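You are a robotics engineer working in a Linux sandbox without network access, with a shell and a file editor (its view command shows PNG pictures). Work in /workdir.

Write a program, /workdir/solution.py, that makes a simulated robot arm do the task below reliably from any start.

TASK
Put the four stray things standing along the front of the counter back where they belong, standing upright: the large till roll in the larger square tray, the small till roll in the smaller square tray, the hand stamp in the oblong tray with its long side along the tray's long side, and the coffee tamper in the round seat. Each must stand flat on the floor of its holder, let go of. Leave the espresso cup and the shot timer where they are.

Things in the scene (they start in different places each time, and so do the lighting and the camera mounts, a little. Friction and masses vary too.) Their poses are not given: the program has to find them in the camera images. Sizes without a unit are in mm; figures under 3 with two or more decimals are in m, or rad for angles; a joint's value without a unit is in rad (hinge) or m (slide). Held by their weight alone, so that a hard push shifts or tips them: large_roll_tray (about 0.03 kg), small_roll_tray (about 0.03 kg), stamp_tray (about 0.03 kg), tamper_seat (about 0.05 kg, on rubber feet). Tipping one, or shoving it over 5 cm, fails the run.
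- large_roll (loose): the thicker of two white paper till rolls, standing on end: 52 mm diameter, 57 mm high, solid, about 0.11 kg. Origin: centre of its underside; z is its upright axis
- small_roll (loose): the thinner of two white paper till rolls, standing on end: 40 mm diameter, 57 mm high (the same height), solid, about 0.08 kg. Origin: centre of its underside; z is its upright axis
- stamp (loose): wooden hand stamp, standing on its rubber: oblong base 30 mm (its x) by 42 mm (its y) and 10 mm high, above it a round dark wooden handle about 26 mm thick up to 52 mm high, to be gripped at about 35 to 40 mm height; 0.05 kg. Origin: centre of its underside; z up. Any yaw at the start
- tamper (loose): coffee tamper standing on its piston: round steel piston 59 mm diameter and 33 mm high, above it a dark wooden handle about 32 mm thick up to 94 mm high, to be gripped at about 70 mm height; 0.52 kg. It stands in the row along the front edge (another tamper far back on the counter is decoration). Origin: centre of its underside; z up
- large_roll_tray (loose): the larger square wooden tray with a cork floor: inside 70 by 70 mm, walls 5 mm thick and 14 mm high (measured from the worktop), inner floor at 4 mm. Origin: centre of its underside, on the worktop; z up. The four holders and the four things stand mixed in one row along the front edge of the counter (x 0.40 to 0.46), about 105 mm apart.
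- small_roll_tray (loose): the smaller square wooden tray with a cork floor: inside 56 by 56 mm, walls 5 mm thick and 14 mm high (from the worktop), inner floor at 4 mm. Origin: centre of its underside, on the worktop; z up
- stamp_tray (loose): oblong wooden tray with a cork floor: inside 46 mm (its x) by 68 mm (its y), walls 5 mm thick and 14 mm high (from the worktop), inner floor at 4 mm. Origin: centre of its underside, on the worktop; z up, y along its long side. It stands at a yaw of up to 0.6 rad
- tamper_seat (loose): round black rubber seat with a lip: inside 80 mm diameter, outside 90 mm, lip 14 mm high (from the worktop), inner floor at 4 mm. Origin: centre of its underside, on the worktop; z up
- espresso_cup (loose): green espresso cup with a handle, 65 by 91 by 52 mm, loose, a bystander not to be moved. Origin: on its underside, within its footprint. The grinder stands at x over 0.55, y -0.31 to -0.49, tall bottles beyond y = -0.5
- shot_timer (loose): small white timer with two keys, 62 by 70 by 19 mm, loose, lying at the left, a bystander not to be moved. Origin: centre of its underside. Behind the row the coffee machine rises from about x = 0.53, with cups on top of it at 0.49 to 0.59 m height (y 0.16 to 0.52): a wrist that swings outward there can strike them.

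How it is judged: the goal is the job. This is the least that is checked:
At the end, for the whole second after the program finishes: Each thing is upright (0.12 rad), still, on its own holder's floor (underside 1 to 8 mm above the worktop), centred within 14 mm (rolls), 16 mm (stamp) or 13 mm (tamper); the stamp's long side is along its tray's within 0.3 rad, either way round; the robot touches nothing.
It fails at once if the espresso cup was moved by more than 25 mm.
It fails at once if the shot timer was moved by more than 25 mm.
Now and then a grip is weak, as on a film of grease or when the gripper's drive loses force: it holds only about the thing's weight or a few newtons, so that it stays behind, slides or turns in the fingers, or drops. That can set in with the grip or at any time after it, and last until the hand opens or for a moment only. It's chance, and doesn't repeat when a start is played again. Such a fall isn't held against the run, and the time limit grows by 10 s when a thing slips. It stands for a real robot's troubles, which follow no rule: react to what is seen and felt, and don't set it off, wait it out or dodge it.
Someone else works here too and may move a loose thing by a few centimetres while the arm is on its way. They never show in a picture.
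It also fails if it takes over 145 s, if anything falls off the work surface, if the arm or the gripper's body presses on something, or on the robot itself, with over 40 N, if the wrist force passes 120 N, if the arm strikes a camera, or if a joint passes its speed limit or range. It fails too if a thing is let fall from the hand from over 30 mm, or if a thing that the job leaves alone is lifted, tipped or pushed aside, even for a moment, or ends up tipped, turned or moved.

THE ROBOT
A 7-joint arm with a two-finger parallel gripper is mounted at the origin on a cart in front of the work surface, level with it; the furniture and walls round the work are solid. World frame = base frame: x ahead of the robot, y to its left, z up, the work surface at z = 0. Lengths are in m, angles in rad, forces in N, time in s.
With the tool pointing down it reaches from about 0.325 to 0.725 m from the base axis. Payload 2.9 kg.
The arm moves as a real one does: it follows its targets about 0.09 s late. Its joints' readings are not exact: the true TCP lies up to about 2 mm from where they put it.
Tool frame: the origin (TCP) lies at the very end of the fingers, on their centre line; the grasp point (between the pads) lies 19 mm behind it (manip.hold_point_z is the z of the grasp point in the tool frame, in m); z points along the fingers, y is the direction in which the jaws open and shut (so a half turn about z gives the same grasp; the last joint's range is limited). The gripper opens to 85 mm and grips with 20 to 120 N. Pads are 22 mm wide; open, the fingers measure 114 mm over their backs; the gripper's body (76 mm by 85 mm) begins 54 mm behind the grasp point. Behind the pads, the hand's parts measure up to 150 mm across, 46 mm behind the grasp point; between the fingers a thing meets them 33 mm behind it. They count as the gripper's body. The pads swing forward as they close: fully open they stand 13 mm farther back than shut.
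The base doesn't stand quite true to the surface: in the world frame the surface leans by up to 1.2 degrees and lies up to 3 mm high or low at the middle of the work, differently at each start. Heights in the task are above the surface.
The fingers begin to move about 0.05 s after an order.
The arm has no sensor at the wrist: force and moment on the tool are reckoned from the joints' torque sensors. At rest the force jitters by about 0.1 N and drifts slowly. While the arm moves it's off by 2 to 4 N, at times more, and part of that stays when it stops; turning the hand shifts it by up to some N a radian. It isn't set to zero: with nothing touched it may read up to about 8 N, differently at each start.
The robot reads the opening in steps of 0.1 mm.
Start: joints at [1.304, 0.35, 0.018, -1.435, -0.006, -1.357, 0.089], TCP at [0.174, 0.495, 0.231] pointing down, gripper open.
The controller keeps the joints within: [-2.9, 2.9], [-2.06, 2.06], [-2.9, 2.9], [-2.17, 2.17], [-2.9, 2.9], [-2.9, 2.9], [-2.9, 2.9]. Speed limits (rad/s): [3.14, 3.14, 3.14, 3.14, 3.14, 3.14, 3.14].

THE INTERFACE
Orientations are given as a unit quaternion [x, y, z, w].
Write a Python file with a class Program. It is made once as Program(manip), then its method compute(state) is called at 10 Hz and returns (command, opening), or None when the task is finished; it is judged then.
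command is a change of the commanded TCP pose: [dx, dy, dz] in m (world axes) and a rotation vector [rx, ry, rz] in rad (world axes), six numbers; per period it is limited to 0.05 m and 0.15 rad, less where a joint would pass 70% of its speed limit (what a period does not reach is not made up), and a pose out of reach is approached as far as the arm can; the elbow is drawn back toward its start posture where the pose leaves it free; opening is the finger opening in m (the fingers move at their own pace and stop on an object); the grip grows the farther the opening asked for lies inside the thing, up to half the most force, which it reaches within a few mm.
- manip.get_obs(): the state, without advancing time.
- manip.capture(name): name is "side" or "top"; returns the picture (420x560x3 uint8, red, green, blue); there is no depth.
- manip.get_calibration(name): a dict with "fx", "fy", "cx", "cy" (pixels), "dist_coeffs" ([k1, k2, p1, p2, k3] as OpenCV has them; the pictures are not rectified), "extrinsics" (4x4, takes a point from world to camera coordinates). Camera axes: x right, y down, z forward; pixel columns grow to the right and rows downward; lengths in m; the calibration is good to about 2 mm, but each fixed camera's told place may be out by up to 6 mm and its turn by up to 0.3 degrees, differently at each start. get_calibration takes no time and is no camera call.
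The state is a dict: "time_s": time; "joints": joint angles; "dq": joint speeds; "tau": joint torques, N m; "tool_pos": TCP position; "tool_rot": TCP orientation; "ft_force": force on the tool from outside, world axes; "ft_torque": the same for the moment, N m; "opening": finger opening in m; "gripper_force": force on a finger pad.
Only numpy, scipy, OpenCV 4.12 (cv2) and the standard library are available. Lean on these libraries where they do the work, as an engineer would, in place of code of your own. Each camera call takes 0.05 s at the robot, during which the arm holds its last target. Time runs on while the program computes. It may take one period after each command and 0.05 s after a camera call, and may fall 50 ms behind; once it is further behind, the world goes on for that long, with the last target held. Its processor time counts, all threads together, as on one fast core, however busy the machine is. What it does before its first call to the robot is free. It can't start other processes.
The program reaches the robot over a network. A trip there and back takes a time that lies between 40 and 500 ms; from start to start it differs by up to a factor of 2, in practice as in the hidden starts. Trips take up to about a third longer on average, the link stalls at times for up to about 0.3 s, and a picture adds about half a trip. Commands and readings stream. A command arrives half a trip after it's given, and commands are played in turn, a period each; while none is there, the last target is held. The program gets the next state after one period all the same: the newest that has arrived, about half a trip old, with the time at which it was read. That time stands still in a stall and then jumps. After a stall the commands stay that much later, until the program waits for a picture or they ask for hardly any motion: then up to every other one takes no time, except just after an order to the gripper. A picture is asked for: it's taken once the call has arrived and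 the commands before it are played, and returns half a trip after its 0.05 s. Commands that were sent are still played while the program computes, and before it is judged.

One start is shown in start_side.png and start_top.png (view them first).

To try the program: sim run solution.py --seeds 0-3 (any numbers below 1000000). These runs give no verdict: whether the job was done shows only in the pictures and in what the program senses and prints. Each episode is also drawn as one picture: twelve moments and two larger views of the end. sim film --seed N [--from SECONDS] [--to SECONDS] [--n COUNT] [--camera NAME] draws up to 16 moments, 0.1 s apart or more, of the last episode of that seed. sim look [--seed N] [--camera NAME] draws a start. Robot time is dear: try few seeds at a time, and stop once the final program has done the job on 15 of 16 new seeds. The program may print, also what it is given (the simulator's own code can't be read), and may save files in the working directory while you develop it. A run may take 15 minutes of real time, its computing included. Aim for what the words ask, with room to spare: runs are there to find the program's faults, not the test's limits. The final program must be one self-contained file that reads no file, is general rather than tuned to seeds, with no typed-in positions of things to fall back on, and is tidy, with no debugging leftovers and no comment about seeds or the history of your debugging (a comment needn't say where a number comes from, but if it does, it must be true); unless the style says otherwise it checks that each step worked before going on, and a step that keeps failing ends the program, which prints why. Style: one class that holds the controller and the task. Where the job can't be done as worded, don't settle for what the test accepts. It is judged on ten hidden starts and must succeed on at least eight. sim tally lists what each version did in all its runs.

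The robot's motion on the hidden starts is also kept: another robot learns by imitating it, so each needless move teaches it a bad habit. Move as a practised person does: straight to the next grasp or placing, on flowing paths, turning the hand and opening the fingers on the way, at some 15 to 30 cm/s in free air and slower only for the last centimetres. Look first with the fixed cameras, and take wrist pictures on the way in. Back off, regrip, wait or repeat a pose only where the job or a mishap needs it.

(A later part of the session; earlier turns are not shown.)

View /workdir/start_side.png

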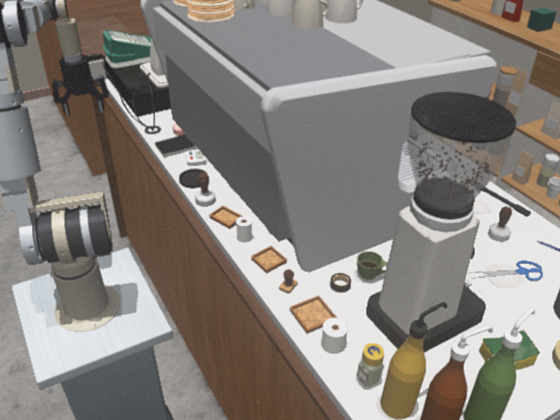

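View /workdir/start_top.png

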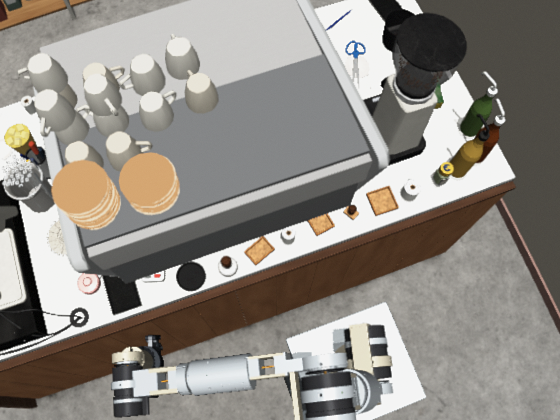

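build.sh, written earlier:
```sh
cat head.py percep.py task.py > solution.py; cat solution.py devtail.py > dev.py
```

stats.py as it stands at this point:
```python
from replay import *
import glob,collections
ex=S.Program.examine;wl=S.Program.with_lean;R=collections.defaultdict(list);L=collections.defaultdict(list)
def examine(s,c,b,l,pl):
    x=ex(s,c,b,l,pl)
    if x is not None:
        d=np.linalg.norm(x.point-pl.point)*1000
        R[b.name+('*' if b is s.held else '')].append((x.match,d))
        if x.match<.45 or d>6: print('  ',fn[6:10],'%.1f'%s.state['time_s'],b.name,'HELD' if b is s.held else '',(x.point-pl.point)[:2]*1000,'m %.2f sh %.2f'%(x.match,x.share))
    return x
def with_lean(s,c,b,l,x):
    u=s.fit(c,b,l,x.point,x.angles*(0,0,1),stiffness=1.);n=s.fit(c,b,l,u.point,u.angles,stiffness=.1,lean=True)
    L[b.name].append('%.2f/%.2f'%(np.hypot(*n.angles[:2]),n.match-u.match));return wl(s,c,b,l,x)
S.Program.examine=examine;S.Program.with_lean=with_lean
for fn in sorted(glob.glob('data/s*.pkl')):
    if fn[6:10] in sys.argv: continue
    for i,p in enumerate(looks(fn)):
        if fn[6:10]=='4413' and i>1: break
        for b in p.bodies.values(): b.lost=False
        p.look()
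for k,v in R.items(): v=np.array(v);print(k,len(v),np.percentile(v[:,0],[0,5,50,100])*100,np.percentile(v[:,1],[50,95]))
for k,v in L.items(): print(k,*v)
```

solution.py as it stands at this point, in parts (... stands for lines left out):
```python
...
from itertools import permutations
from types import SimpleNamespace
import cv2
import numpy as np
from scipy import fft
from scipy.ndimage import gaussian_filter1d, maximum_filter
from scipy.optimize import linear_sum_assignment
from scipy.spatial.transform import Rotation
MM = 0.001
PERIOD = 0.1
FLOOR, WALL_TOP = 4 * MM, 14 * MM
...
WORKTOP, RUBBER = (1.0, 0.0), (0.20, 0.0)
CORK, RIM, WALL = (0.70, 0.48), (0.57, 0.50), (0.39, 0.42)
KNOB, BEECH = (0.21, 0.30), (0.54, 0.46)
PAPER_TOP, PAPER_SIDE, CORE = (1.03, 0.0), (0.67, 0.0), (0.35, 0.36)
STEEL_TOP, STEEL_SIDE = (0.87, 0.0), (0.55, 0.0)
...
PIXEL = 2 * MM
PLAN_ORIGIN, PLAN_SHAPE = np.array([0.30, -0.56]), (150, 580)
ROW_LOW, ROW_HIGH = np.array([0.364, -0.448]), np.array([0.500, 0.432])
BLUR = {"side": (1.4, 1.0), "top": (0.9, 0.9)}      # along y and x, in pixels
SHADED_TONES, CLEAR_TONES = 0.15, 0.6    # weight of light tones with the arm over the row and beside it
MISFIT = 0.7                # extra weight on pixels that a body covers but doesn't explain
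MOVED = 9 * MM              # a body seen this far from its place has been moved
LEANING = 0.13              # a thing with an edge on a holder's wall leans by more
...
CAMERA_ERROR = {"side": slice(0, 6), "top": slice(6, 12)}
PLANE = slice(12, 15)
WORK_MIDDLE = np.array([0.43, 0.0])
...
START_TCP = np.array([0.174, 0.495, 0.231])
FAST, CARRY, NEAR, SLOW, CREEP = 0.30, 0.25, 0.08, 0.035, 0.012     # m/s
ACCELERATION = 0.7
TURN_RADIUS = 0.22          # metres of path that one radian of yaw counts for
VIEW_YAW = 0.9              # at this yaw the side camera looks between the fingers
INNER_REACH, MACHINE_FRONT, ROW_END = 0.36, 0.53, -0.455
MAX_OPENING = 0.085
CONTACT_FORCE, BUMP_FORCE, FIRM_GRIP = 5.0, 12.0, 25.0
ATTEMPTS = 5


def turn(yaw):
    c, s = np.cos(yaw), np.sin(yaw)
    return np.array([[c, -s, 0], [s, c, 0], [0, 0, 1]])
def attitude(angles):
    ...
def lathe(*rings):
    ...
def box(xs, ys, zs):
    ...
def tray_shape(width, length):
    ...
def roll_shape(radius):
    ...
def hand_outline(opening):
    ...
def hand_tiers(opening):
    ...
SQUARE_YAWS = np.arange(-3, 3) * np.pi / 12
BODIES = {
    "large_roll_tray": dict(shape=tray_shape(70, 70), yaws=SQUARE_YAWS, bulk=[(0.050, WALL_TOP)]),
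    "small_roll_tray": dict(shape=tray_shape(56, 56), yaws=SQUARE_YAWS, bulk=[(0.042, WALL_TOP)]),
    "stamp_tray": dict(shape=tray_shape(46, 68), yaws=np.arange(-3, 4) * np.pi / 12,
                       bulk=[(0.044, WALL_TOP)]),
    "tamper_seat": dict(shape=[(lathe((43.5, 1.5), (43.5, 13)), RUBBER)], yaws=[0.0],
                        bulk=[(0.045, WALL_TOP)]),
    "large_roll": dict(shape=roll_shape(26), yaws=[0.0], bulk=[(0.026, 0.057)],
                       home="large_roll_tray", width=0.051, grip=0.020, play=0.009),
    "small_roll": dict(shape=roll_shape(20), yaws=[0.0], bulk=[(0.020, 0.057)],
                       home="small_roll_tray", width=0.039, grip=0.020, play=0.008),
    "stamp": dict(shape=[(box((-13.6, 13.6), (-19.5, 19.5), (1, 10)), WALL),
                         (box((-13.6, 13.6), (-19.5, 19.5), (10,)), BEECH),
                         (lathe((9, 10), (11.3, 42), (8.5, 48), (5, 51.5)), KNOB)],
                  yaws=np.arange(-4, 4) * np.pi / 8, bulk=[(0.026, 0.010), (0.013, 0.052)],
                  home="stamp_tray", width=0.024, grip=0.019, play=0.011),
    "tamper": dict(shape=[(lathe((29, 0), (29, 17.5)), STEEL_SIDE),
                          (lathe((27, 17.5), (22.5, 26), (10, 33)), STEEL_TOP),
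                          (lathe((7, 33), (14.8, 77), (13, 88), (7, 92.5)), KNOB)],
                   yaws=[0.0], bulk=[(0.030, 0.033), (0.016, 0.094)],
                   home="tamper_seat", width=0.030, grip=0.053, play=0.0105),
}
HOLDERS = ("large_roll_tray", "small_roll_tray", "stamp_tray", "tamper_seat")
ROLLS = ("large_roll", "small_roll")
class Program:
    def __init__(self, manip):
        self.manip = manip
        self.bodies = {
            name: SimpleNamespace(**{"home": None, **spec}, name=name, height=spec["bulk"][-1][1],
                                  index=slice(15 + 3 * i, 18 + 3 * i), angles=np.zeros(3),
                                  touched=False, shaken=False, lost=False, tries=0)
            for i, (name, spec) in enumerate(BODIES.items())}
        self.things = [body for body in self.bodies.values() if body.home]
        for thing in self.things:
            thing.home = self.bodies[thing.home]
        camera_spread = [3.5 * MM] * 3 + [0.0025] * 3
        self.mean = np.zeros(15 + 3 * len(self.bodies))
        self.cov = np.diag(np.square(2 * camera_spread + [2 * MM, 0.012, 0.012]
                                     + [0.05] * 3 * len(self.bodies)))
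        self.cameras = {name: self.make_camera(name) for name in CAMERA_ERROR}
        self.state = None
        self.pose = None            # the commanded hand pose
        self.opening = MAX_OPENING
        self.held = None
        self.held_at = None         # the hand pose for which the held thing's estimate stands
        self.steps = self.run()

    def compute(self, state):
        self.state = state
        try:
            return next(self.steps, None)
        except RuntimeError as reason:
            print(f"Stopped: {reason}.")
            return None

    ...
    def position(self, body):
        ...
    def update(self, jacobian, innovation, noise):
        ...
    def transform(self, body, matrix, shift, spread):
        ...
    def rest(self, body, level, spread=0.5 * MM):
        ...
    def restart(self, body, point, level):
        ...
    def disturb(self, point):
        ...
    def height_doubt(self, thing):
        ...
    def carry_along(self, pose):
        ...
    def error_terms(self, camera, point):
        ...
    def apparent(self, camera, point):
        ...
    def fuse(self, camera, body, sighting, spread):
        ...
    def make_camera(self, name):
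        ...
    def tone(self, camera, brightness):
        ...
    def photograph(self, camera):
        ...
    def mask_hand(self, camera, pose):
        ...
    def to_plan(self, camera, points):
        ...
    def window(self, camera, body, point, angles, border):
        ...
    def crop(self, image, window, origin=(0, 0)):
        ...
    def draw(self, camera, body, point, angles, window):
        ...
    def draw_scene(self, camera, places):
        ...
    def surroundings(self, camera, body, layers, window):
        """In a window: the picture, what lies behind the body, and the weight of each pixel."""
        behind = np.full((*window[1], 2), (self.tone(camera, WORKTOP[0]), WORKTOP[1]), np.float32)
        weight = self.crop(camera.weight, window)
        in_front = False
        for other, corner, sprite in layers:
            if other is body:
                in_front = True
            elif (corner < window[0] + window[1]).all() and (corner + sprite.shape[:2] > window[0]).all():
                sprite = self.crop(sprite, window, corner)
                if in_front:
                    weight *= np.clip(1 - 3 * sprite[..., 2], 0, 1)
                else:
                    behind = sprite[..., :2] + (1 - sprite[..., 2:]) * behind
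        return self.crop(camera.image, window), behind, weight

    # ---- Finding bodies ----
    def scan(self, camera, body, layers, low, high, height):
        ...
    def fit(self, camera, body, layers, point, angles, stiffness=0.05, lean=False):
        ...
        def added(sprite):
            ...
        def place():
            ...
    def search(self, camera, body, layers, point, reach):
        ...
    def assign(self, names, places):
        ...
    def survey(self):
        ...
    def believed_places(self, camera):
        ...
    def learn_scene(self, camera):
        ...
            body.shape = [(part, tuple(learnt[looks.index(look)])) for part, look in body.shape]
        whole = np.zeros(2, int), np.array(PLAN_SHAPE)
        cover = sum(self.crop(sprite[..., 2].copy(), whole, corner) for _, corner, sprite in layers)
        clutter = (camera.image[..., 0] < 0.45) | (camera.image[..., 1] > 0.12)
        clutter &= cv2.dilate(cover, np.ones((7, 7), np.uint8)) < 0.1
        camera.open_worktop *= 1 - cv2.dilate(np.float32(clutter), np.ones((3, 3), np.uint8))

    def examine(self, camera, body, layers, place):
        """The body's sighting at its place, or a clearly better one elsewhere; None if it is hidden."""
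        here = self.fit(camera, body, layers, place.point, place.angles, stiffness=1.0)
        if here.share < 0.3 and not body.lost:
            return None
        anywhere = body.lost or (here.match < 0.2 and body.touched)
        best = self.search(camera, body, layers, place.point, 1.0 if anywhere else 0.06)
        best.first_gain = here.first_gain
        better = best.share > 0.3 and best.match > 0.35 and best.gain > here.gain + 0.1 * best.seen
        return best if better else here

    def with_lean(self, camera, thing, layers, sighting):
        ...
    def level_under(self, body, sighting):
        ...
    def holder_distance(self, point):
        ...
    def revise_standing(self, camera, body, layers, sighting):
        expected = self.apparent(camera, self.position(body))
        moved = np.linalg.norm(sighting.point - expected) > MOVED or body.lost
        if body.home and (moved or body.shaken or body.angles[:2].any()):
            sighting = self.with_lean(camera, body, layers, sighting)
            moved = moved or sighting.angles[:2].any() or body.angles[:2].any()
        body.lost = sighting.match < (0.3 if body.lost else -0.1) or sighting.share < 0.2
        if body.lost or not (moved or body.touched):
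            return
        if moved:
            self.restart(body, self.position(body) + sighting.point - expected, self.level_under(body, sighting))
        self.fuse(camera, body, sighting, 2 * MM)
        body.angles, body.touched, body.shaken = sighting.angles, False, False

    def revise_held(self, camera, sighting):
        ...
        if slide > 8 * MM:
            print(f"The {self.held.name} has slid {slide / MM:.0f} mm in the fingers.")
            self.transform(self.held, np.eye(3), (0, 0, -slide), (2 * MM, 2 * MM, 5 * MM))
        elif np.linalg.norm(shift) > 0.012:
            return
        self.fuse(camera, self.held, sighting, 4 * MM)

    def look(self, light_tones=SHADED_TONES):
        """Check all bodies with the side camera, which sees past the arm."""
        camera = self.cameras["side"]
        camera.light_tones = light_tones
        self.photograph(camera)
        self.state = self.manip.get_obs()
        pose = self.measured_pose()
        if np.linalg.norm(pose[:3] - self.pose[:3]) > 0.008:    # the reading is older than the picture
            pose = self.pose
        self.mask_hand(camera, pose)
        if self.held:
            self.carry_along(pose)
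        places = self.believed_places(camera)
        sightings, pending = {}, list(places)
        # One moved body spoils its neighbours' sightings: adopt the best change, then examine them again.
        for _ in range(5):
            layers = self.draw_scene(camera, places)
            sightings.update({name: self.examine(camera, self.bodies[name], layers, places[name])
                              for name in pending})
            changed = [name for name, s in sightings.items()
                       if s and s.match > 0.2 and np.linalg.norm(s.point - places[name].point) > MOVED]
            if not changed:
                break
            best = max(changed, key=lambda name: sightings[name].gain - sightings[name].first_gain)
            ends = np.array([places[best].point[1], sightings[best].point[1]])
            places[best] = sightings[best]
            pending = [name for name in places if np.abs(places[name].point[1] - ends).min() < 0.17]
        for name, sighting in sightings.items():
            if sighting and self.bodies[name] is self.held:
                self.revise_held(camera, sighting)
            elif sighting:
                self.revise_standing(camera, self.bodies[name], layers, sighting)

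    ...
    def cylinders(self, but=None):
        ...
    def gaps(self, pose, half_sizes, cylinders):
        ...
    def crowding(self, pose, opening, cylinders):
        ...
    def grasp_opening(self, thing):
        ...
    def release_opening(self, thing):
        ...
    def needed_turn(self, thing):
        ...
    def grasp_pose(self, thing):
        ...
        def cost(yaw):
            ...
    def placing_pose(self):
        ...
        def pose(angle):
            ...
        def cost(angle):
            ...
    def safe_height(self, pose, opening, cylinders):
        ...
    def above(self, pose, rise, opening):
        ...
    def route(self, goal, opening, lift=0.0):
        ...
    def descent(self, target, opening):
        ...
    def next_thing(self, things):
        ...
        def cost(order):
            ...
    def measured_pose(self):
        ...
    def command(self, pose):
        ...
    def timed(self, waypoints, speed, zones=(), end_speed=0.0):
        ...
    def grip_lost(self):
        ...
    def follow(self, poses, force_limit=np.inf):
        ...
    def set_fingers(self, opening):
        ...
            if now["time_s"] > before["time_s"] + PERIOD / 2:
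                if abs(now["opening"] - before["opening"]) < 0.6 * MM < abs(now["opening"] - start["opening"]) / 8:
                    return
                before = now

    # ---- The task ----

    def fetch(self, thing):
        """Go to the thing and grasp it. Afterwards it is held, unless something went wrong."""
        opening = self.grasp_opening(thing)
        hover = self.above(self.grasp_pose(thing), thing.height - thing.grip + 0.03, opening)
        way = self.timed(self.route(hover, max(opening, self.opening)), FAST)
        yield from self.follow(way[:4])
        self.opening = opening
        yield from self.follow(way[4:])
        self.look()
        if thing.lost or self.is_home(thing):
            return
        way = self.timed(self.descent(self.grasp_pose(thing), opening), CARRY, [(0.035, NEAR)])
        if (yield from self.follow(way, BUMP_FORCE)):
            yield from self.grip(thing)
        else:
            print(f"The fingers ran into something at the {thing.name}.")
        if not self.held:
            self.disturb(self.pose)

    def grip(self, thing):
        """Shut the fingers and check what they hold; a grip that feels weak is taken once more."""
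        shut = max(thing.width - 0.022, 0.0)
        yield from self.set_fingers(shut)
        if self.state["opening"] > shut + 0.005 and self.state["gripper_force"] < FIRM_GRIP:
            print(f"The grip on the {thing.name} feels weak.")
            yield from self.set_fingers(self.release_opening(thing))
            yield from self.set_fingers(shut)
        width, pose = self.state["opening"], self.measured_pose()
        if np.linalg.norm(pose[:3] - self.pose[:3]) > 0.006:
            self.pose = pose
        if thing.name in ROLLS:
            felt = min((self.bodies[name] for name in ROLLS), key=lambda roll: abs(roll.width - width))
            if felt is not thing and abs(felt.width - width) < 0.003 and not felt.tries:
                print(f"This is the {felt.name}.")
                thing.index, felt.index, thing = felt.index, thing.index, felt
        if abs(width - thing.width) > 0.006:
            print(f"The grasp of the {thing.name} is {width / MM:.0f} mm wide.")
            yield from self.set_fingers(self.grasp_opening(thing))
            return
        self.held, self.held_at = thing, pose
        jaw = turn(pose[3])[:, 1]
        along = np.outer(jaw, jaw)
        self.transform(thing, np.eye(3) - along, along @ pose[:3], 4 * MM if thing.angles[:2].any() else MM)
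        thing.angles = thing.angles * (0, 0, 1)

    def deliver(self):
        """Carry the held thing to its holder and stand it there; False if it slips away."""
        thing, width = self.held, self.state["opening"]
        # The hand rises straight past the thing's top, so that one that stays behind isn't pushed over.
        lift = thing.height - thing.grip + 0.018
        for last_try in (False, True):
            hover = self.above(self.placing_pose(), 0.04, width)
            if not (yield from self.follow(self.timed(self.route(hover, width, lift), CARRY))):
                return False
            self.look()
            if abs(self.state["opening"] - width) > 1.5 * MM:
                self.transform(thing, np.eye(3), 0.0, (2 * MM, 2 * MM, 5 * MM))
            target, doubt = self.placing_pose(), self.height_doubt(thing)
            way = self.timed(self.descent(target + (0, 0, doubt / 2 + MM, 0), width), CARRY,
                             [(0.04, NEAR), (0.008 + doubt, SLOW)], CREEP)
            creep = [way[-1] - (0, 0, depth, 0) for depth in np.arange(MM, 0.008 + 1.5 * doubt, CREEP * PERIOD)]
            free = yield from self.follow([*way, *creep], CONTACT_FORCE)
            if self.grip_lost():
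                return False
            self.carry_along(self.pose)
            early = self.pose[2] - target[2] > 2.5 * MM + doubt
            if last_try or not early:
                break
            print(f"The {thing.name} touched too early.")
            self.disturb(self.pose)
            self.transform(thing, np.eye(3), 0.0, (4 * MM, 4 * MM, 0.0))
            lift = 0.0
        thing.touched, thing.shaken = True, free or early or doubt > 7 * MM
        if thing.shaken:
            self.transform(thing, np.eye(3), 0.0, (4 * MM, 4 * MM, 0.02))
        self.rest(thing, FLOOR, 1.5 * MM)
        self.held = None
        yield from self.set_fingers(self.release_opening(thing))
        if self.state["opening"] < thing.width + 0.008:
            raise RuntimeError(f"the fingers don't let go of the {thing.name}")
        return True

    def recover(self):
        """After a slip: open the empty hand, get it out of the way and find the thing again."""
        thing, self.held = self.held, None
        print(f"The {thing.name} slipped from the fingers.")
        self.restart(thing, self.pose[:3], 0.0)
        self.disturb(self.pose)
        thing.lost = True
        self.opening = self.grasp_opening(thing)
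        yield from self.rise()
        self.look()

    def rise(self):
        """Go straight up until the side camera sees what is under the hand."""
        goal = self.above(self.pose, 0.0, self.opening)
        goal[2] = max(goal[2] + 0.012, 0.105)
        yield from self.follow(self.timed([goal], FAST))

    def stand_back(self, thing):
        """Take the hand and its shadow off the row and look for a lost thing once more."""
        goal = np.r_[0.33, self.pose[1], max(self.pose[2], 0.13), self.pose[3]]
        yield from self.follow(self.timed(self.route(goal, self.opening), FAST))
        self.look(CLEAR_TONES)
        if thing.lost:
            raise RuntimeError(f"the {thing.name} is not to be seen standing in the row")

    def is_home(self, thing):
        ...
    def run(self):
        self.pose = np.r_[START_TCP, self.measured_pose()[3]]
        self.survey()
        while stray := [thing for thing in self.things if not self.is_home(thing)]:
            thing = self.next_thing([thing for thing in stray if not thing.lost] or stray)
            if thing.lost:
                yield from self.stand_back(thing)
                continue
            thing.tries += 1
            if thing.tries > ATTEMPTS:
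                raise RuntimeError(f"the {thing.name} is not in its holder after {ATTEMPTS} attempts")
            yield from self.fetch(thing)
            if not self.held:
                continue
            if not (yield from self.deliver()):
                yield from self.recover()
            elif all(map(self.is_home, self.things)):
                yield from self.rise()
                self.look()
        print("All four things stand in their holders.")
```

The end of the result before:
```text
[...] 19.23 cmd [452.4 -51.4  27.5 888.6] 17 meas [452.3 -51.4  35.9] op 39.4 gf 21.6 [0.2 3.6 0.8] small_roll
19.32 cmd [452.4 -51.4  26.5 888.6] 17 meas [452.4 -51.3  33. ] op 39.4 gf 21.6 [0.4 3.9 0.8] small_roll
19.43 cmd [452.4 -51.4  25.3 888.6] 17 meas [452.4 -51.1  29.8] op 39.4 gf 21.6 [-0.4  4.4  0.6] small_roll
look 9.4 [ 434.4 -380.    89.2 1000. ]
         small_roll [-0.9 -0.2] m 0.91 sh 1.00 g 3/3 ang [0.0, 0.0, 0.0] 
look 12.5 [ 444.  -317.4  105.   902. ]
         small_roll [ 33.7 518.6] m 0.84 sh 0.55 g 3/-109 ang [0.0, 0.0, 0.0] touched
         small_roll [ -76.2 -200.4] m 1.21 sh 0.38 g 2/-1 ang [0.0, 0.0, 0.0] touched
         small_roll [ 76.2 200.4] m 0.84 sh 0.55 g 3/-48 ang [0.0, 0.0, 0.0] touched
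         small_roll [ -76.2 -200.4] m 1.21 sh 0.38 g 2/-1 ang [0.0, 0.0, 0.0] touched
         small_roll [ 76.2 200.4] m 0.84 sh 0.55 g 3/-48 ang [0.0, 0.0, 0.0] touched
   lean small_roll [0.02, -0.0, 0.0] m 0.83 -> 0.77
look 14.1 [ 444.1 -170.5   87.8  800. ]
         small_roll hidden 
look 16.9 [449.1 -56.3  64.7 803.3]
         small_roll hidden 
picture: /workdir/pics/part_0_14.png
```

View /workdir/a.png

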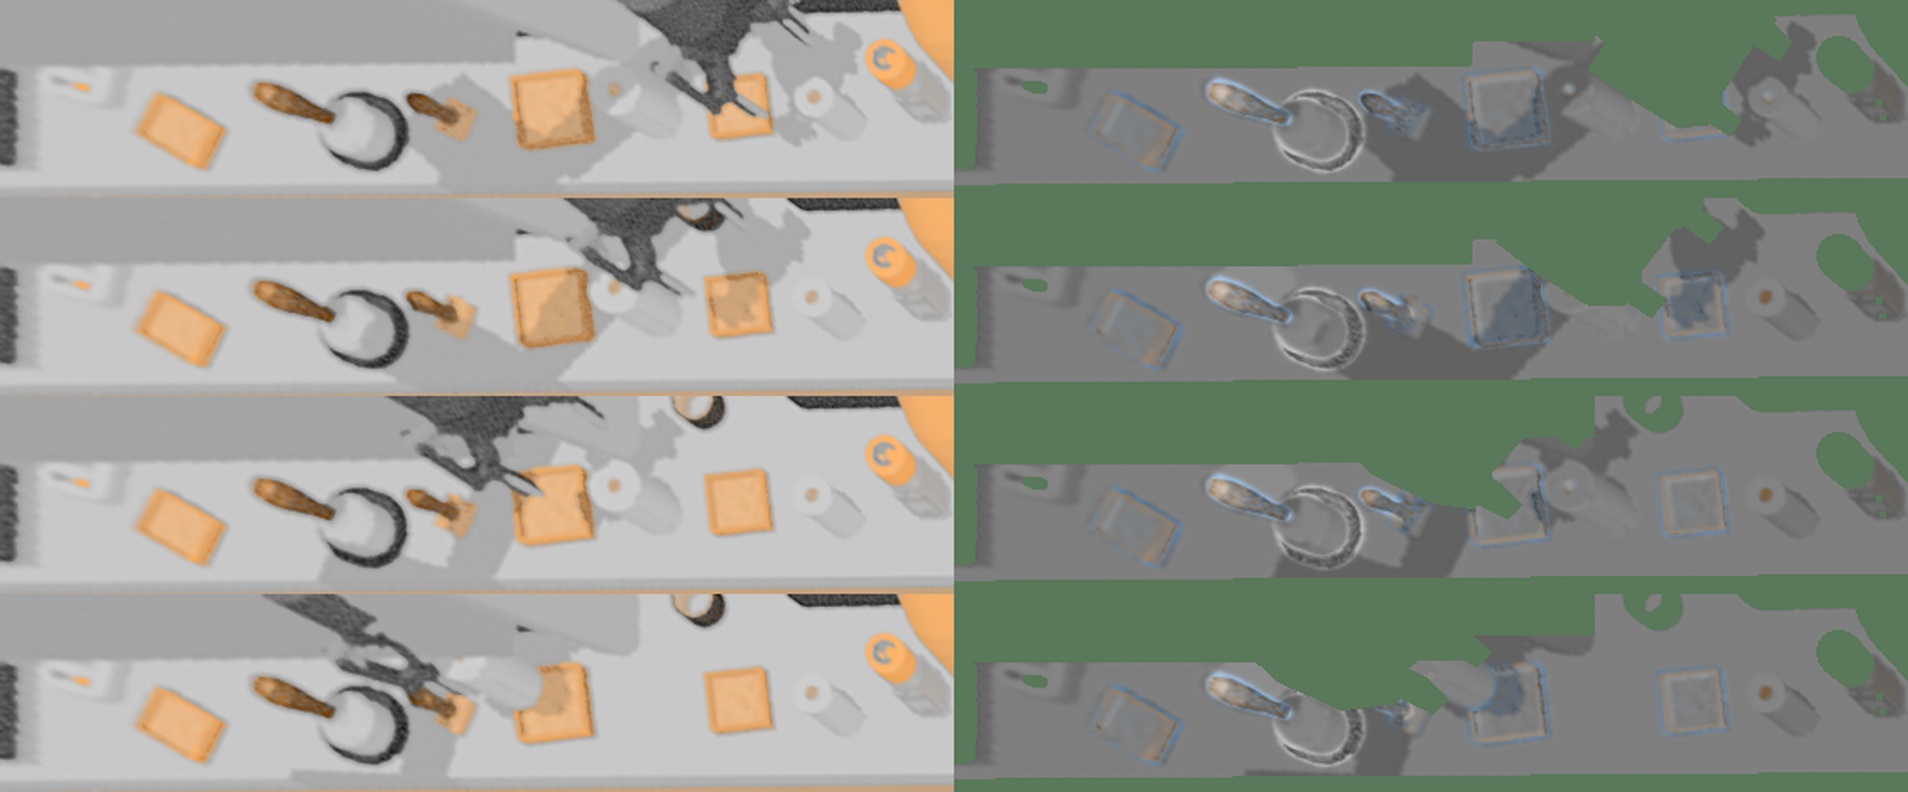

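```bash
cd /workdir; python3 - <<'E'
s=open('solution.py').read()
def rep(a,b):
    global s
    assert s.count(a)==1,a
    s=s.replace(a,b)
rep("5.0, 12.0, 25.0","5.0, 12.0, 18.0")
rep('''                    behind = sprite[..., :2] + (1 - sprite[..., 2:]) * behind
''','''                    behind = sprite[..., :2] + (1 - sprite[..., 2:]) * behind
                if other.home:      # the fringe of a knob or core could pass for a roll's core
                    weight *= cv2.dilate(sprite[..., 1], np.ones((3, 3), np.uint8)) < 0.06
''')
rep("def examine(self, camera, body, layers, place):","def examine(self, camera, body, layers, place, reach):")
rep('''        if here.share < 0.3 and not body.lost:
            return None
        anywhere = body.lost or (here.match < 0.2 and body.touched)
        best = self.search(camera, body, layers, place.point, 1.0 if anywhere else 0.06)
''','''        if here.share < 0.3 and not body.lost:
            return None
        best = self.search(camera, body, layers, place.point, reach)
''')
rep("better = best.share > 0.3 and","better = best.share > 0.4 and")
rep('''        moved = np.linalg.norm(sighting.point - expected) > MOVED or body.lost
        if body.home and (moved or body.shaken or body.angles[:2].any()):
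            sighting = self.with_lean(camera, body, layers, sighting)
            moved = moved or sighting.angles[:2].any() or body.angles[:2].any()
        body.lost = sighting.match < (0.3 if body.lost else -0.1) or sighting.share < 0.2
''','''        moved = np.linalg.norm(sighting.point - expected) > MOVED or body.lost
        if body.home and (moved or body.shaken or body.angles[:2].any()):
            sighting, moved = self.with_lean(camera, body, layers, sighting), True
        if body.lost:
            body.lost = sighting.match < 0.3 or sighting.share < 0.4
        else:
            body.lost = sighting.match < -0.1
''')
rep('''    def look(self, light_tones=SHADED_TONES):
        """Check all bodies with the side camera, which sees past the arm."""
''','''    def look(self, light_tones=SHADED_TONES, reach_for_lost=0.08):
        """Check all bodies with the side camera, which sees past the arm."""
''')
rep('''            sightings.update({name: self.examine(camera, self.bodies[name], layers, places[name])
                              for name in pending})
''','''            for name in pending:
                reach = reach_for_lost if self.bodies[name].lost else 0.06
                sightings[name] = self.examine(camera, self.bodies[name], layers, places[name], reach)
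''')
rep("self.look(CLEAR_TONES)","self.look(CLEAR_TONES, reach_for_lost=1.0)")
rep('''        self.steps = self.run()
''','''        self.felt_at = None         # where the hand last felt something between its pads
        self.weakest = np.inf       # the least pad force since the thing was lifted
        self.steps = self.run()
''')
rep('''        self.state = state
        try:''','''        self.state = state
        self.weakest = min(self.weakest, state["gripper_force"])
        if state["gripper_force"] > 0.1:
            self.felt_at = np.array(state["tool_pos"])
        try:''')
a=s.index("    def fetch(");b=s.index("        width, pose = self.state")
s=s[:a]+'''    def fetch(self, thing):
        """Go to the thing and grasp it. Afterwards it is held, unless something went wrong."""
        opening = self.grasp_opening(thing)
        rise = thing.height - thing.grip + (0.045 if thing.shaken else 0.03)
        way = self.timed(self.route(self.above(self.grasp_pose(thing), rise, opening),
                                    max(opening, self.opening)), FAST)
        yield from self.follow(way[:3])
        self.opening = opening
        yield from self.follow(way[3:])
        self.look()
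        if thing.lost or thing.shaken:
            yield from self.stand_back(thing)
            return
        if self.is_home(thing):
            return
        way = self.timed(self.descent(self.grasp_pose(thing), opening), CARRY, [(0.035, NEAR)])
        if (yield from self.follow(way, BUMP_FORCE)):
            yield from self.grip(thing)
        else:
            print(f"The fingers ran into something at the {thing.name}.")
        if not self.held:
            self.disturb(self.pose)
            thing.lost = True

    def grip(self, thing):
        """Shut the fingers and check that they hold the thing."""
        yield from self.set_fingers(max(thing.width - 0.022, 0.0))
'''+s[b:]
rep('''    def deliver(self):''','''    def lift_off(self, way):
        """Start on the way and return the rest; a grip that feels weak is set down and taken again."""
        start, shut, done, regrips = self.pose, self.opening, 0, 0
        while self.pose[2] < start[2] + 0.02:
            if self.state["gripper_force"] < FIRM_GRIP and regrips < 2:
                print(f"The grip on the {self.held.name} feels weak.")
                yield from self.follow(self.timed([start], NEAR))
                yield from self.set_fingers(self.release_opening(self.held))
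                yield from self.set_fingers(shut)
                done, regrips = 0, regrips + 1
            yield self.command(way[done])
            done += 1
        self.weakest = np.inf
        return way[done:]

    def deliver(self):''')
rep('''        lift = thing.height - thing.grip + 0.018
        for last_try in (False, True):
            hover = self.above(self.placing_pose(), 0.04, width)
            if not (yield from self.follow(self.timed(self.route(hover, width, lift), CARRY))):
                return False
            self.look()
            if abs(self.state["opening"] - width) > 1.5 * MM:
''','''        route = self.route(self.above(self.placing_pose(), 0.04, width), width, thing.height - thing.grip + 0.018)
        way = yield from self.lift_off(self.timed(route, CARRY))
        for last_try in (False, True):
            if not (yield from self.follow(way)):
                return False
            self.look()
            if self.weakest < FIRM_GRIP or abs(self.state["opening"] - width) > 1.5 * MM:
''')
rep("np.arange(MM, 0.008 + 1.5 * doubt, CREEP * PERIOD)]\n            free = yield from self.follow([*way, *creep], CONTACT_FORCE)",
"""np.arange(MM, 0.007 + doubt, CREEP * PERIOD)]
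            # A weak grip slides before it can pass on much force.
            limit = CONTACT_FORCE if self.state["gripper_force"] > 2 * FIRM_GRIP else CONTACT_FORCE * 0.6
            free = yield from self.follow([*way, *creep], limit)""")
rep("            lift = 0.0\n","            way = self.timed([self.above(self.pose, 0.04, width)], CARRY)\n")
a=s.index("    def recover(");b=s.index("    def stand_back(")
s=s[:a]+'''    def note_slip(self):
        """The held thing is gone: expect it below where it was last felt."""
        thing, self.held = self.held, None
        print(f"The {thing.name} slipped from the fingers.")
        self.restart(thing, self.felt_at, 0.0)
        self.disturb(self.felt_at)
        thing.lost = True
        self.opening = self.grasp_opening(thing)

    def withdraw(self):
        """Go straight up until the side camera sees what is under the hand."""
        goal = self.above(self.pose, 0.0, self.opening)
        goal[2] = max(goal[2] + 0.012, 0.105)
        yield from self.follow(self.timed([goal], FAST))

'''+s[b:]
rep('''        if thing.lost:
            raise RuntimeError(f"the {thing.name} is not to be seen standing in the row")''','''        if thing.lost:
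            raise RuntimeError(f"the {thing.name} is not to be seen standing in the row")''')
rep('''        goal = np.r_[0.33,''','''        thing.lost = True
        goal = np.r_[0.33,''')
a=s.index("        while stray")
s=s[:a]+'''        while stray := [thing for thing in self.things if not self.is_home(thing)]:
            thing = self.next_thing([thing for thing in stray if thing.lost and thing.shaken] or stray)
            thing.tries += 1
            if thing.tries > ATTEMPTS:
                raise RuntimeError(f"the {thing.name} is not in its holder after {ATTEMPTS} attempts")
            yield from self.fetch(thing)
            if not self.held:
                continue
            if not (yield from self.deliver()):
                self.note_slip()
            elif all(map(self.is_home, self.things)):
                yield from self.withdraw()
                self.look()
        print("All four things stand in their holders.")
'''
open('solution.py','w').write(s)
for f in('replay.py','stats.py'):
    r=open(f).read().replace("def examine(s,c,b,l,pl):","def examine(s,c,b,l,pl,r):").replace("ex(s,c,b,l,pl)","ex(s,c,b,l,pl,r)");open(f,'w').write(r)
E
sh build.sh; OMP_NUM_THREADS=1 python3 stats.py 4334 | cut -c1-200
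cat > drop.py <<'E'

def DROP(s, r):
    # development only: let go in mid-carry, once per thing, to exercise the recovery
    if s.held is None: s.n = 0; s.dropping = False; return r
    s.n += 1
    key = int(abs(s.rec['cal']['side']['extrinsics'][0][3]) * 1e7)
    when = 7 + (key // 7 ** s.things.index(s.held) if False else (key + 3 * len(s.count))) % 9
    if s.n == when and s.held.name not in s.count and len(s.count) < 2:
        s.count[s.held.name] = 1; s.until = s.n + 1; s.dropping = True
        print(' dev drop', s.held.name, s.state['time_s'], s.pose * 1000)
    if getattr(s, 'dropping', False) and s.n <= s.until: return r[0], s.held.width + 0.003
    return r
E
sim run dev.py --seeds 14-19 | grep -v drawn
```

```text
   1817 6.7 large_roll  [-12.6  22.3] m 1.06 sh 1.00
   1817 6.7 tamper HELD [-0.6  6.9] m 0.87 sh 0.44
   1817 6.7 tamper HELD [-0.8  6.8] m 0.88 sh 0.44
   1817 25.6 large_roll  [ 0.1 -1. ] m 0.44 sh 1.00
   1817 30.2 large_roll HELD [-3.2 -7.2] m 1.01 sh 0.90
   2095 3.7 large_roll  [-16.4 -26.3] m 1.07 sh 0.99
   2095 13.2 small_roll  [ -3.8 -57.8] m 0.69 sh 1.00
   4563 15.2 tamper  [1.5 1.7] m 0.40 sh 1.00
   4563 22.0 tamper  [1.  0.5] m 0.38 sh 1.00
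   4563 25.0 tamper  [1.1 0.4] m 0.36 sh 1.00
   4563 28.8 tamper  [1.3 0.4] m 0.36 sh 1.00
   4563 31.4 tamper  [1.2 0.4] m 0.35 sh 1.00
   5458 6.8 large_roll  [-18.6 -10.6] m 0.75 sh 1.00
   5458 6.8 stamp HELD [-2.6  3.7] m 0.37 sh 0.31
   5458 6.8 stamp HELD [-2.6  3.7] m 0.37 sh 0.31
   7271 18.1 large_roll  [12.7 -3.4] m -1.46 sh 1.00
   8754 7.1 large_roll  [ 8.8 11.8] m 0.68 sh 1.00
   8754 14.2 tamper HELD [4.  5.1] m 0.78 sh 0.37
   8754 21.4 stamp_tray  [-0.6 -1.4] m 0.39 sh 0.87
large_roll_tray 69 [ 49.8  61.   97.4 111.9] [0.8 1.6]
small_roll_tray 68 [ 47.1  70.5  94.5 111.6] [0.7 1.2]
stamp_tray 68 [ 39.4  77.   96.6 116.7] [0.5 2. ]
tamper_seat 58 [ 61.7  79.4  89.6 138.4] [0.7 1.6]
large_roll 65 [-146.4   68.1  100.3  107.9] [ 0.6 14.4]
small_roll 59 [ 60.9  68.6  97.6 106.5] [0.9 2.7]
stamp 58 [ 55.5  67.2  88.5 117.6] [0.6 3. ]
tamper 54 [ 35.3  37.2  86.6 100.3] [0.8 2.4]
tamper* 8 [ 50.4  60.1  84.7 120.3] [5.2 6.9]
small_roll* 6 [100.  100.7 105.8 108. ] [1.9 4.8]
large_roll* 7 [ 98.8  99.5 102.3 104. ] [3.4 7.2]
stamp* 5 [37.1 37.1 58.6 84.2] [4.6 4.7]
large_roll 0.08/-0.02 0.21/-0.00 0.00/-0.01 0.18/-0.00 0.10/0.02 0.23/-0.00 0.08/0.03 0.31/0.00
tamper 0.09/0.03 0.09/0.01 0.00/-0.00 0.02/0.00
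stamp 0.10/0.15 0.03/-0.01 0.06/-0.00
small_roll 0.06/0.01 0.08/0.04 0.07/-0.02 0.04/-0.01 0.05/-0.01
seed 14: ran (30.82 s, 1.01 s of it while the program computed)
  peaks (forces smoothed over 0.04 s; joint_speed as a share of its limit): {'wrist_N': 19.16, 'joint_speed': 0.36}
  printed:
    All four things stand in their holders.
     dev rec 4334 touch ['~3', 1.0, '~3', 0.2, '~3', 0.1, '~3', 0.4] {'large_roll': [-0.3, 0.6], 'small_roll': [-0.2, 0.1], 'stamp': [-0.7, -0.5], 'tamper': [-1.5, 0.7]} yaw 0.00
seed 15: ran (35.08 s, 0.99 s of it while the program computed)
  peaks (forces smoothed over 0.04 s; joint_speed as a share of its limit): {'wrist_N': 47.15, 'joint_speed': 0.21}
  printed:
    The grip on the stamp feels weak.
    The grip on the tamper feels weak.
    The grip on the small_roll feels weak.
    All four things stand in their holders.
     dev rec 0529 touch ['~3', 0.6, '~3', 1.0, '~3', 0.6, '~3', 0.3] {'large_roll': [-0.5, 0.9], 'small_roll': [0.3, 0.5], 'stamp': [-0.8, 0.3], 'tamper': [-0.2, -0.2]} yaw -0.00
seed 16: ran (31.74 s, 1.07 s of it while the program computed)
  peaks (forces smoothed over 0.04 s; joint_speed as a share of its limit): {'wrist_N': 23.14, 'joint_speed': 0.21}; upsets: ['large_roll was moved 20 mm at 8.3 s']
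  printed:
     dev t=8.7 large_roll [19.3 -3.3  0. ]  [0.0, 0.0, 0.0]
    All four things stand in their holders.
     dev rec 3040 touch ['~3', 0.6, '~4', 0.4, '~3', 1.0, '~4', 0.8] {'large_roll': [-0.2, 0.4], 'small_roll': [0.5, -0.0], 'stamp': [-0.8, 0.1], 'tamper': [0.3, 0.0]} yaw -0.00
seed 17: ran (35.11 s, 0.99 s of it while the program computed)
  peaks (forces smoothed over 0.04 s; joint_speed as a share of its limit): {'wrist_N': 29.79, 'joint_speed': 0.26}
  printed:
    All four things stand in their holders.
     dev rec 5631 touch ['~3', 0.9, '~5', 0.0, '~3', 0.9, '~3', 0.1] {'large_roll': [-0.2, 0.3], 'small_roll': [-0.4, 0.1], 'stamp': [-2.0, -0.0], 'tamper': [-1.8, 0.8]} yaw -0.00
seed 18: ran (37.13 s, 1.14 s of it while the program computed)
  peaks (forces smoothed over 0.04 s; joint_speed as a share of its limit): {'wrist_N': 22.3, 'joint_speed': 0.32}; upsets: ['large_roll was moved 35 mm at 16.3 s']
  printed:
     dev t=14.8 small_roll [55.4 -8.5  0. ]  [0.0, 0.0, 0.0]
    The grasp of the small_roll is 17 mm wide.
     dev t=19.1 large_roll [30.2 17.1  0.3]  [0.0, 0.0, 0.0]
     dev t=19.1 small_roll [-55.4   9.4  -0. ]  [0.0, 0.0, 0.0]
    The grip on the small_roll feels weak.
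    All four things stand in their holders.
     dev rec 6399 touch ['~3', 1.9, '~3', 1.7, '~3', 1.3, '~4', -2.4] {'large_roll': [-0.4, -0.1], 'small_roll': [-1.1, 1.1], 'stamp': [-0.3, 0.1], 'tamper': [-1.8, 1.2]} yaw 0.00
seed 19: ran (32.97 s, 1.02 s of it while the program computed)
  peaks (forces smoothed over 0.04 s; joint_speed as a share of its limit): {'wrist_N': 32.88, 'joint_speed': 0.4}
  printed:
    All four things stand in their holders.
     dev rec 0219 touch ['~3', 1.2, '~3', 1.0, '~3', -0.6, '~3', -0.9] {'large_roll': [-0.3, 0.6], 'small_roll': [-0.6, 0.3], 'stamp': [-2.3, 3.2], 'tamper': [-1.0, 0.5]} yaw 0.00
6 run
```

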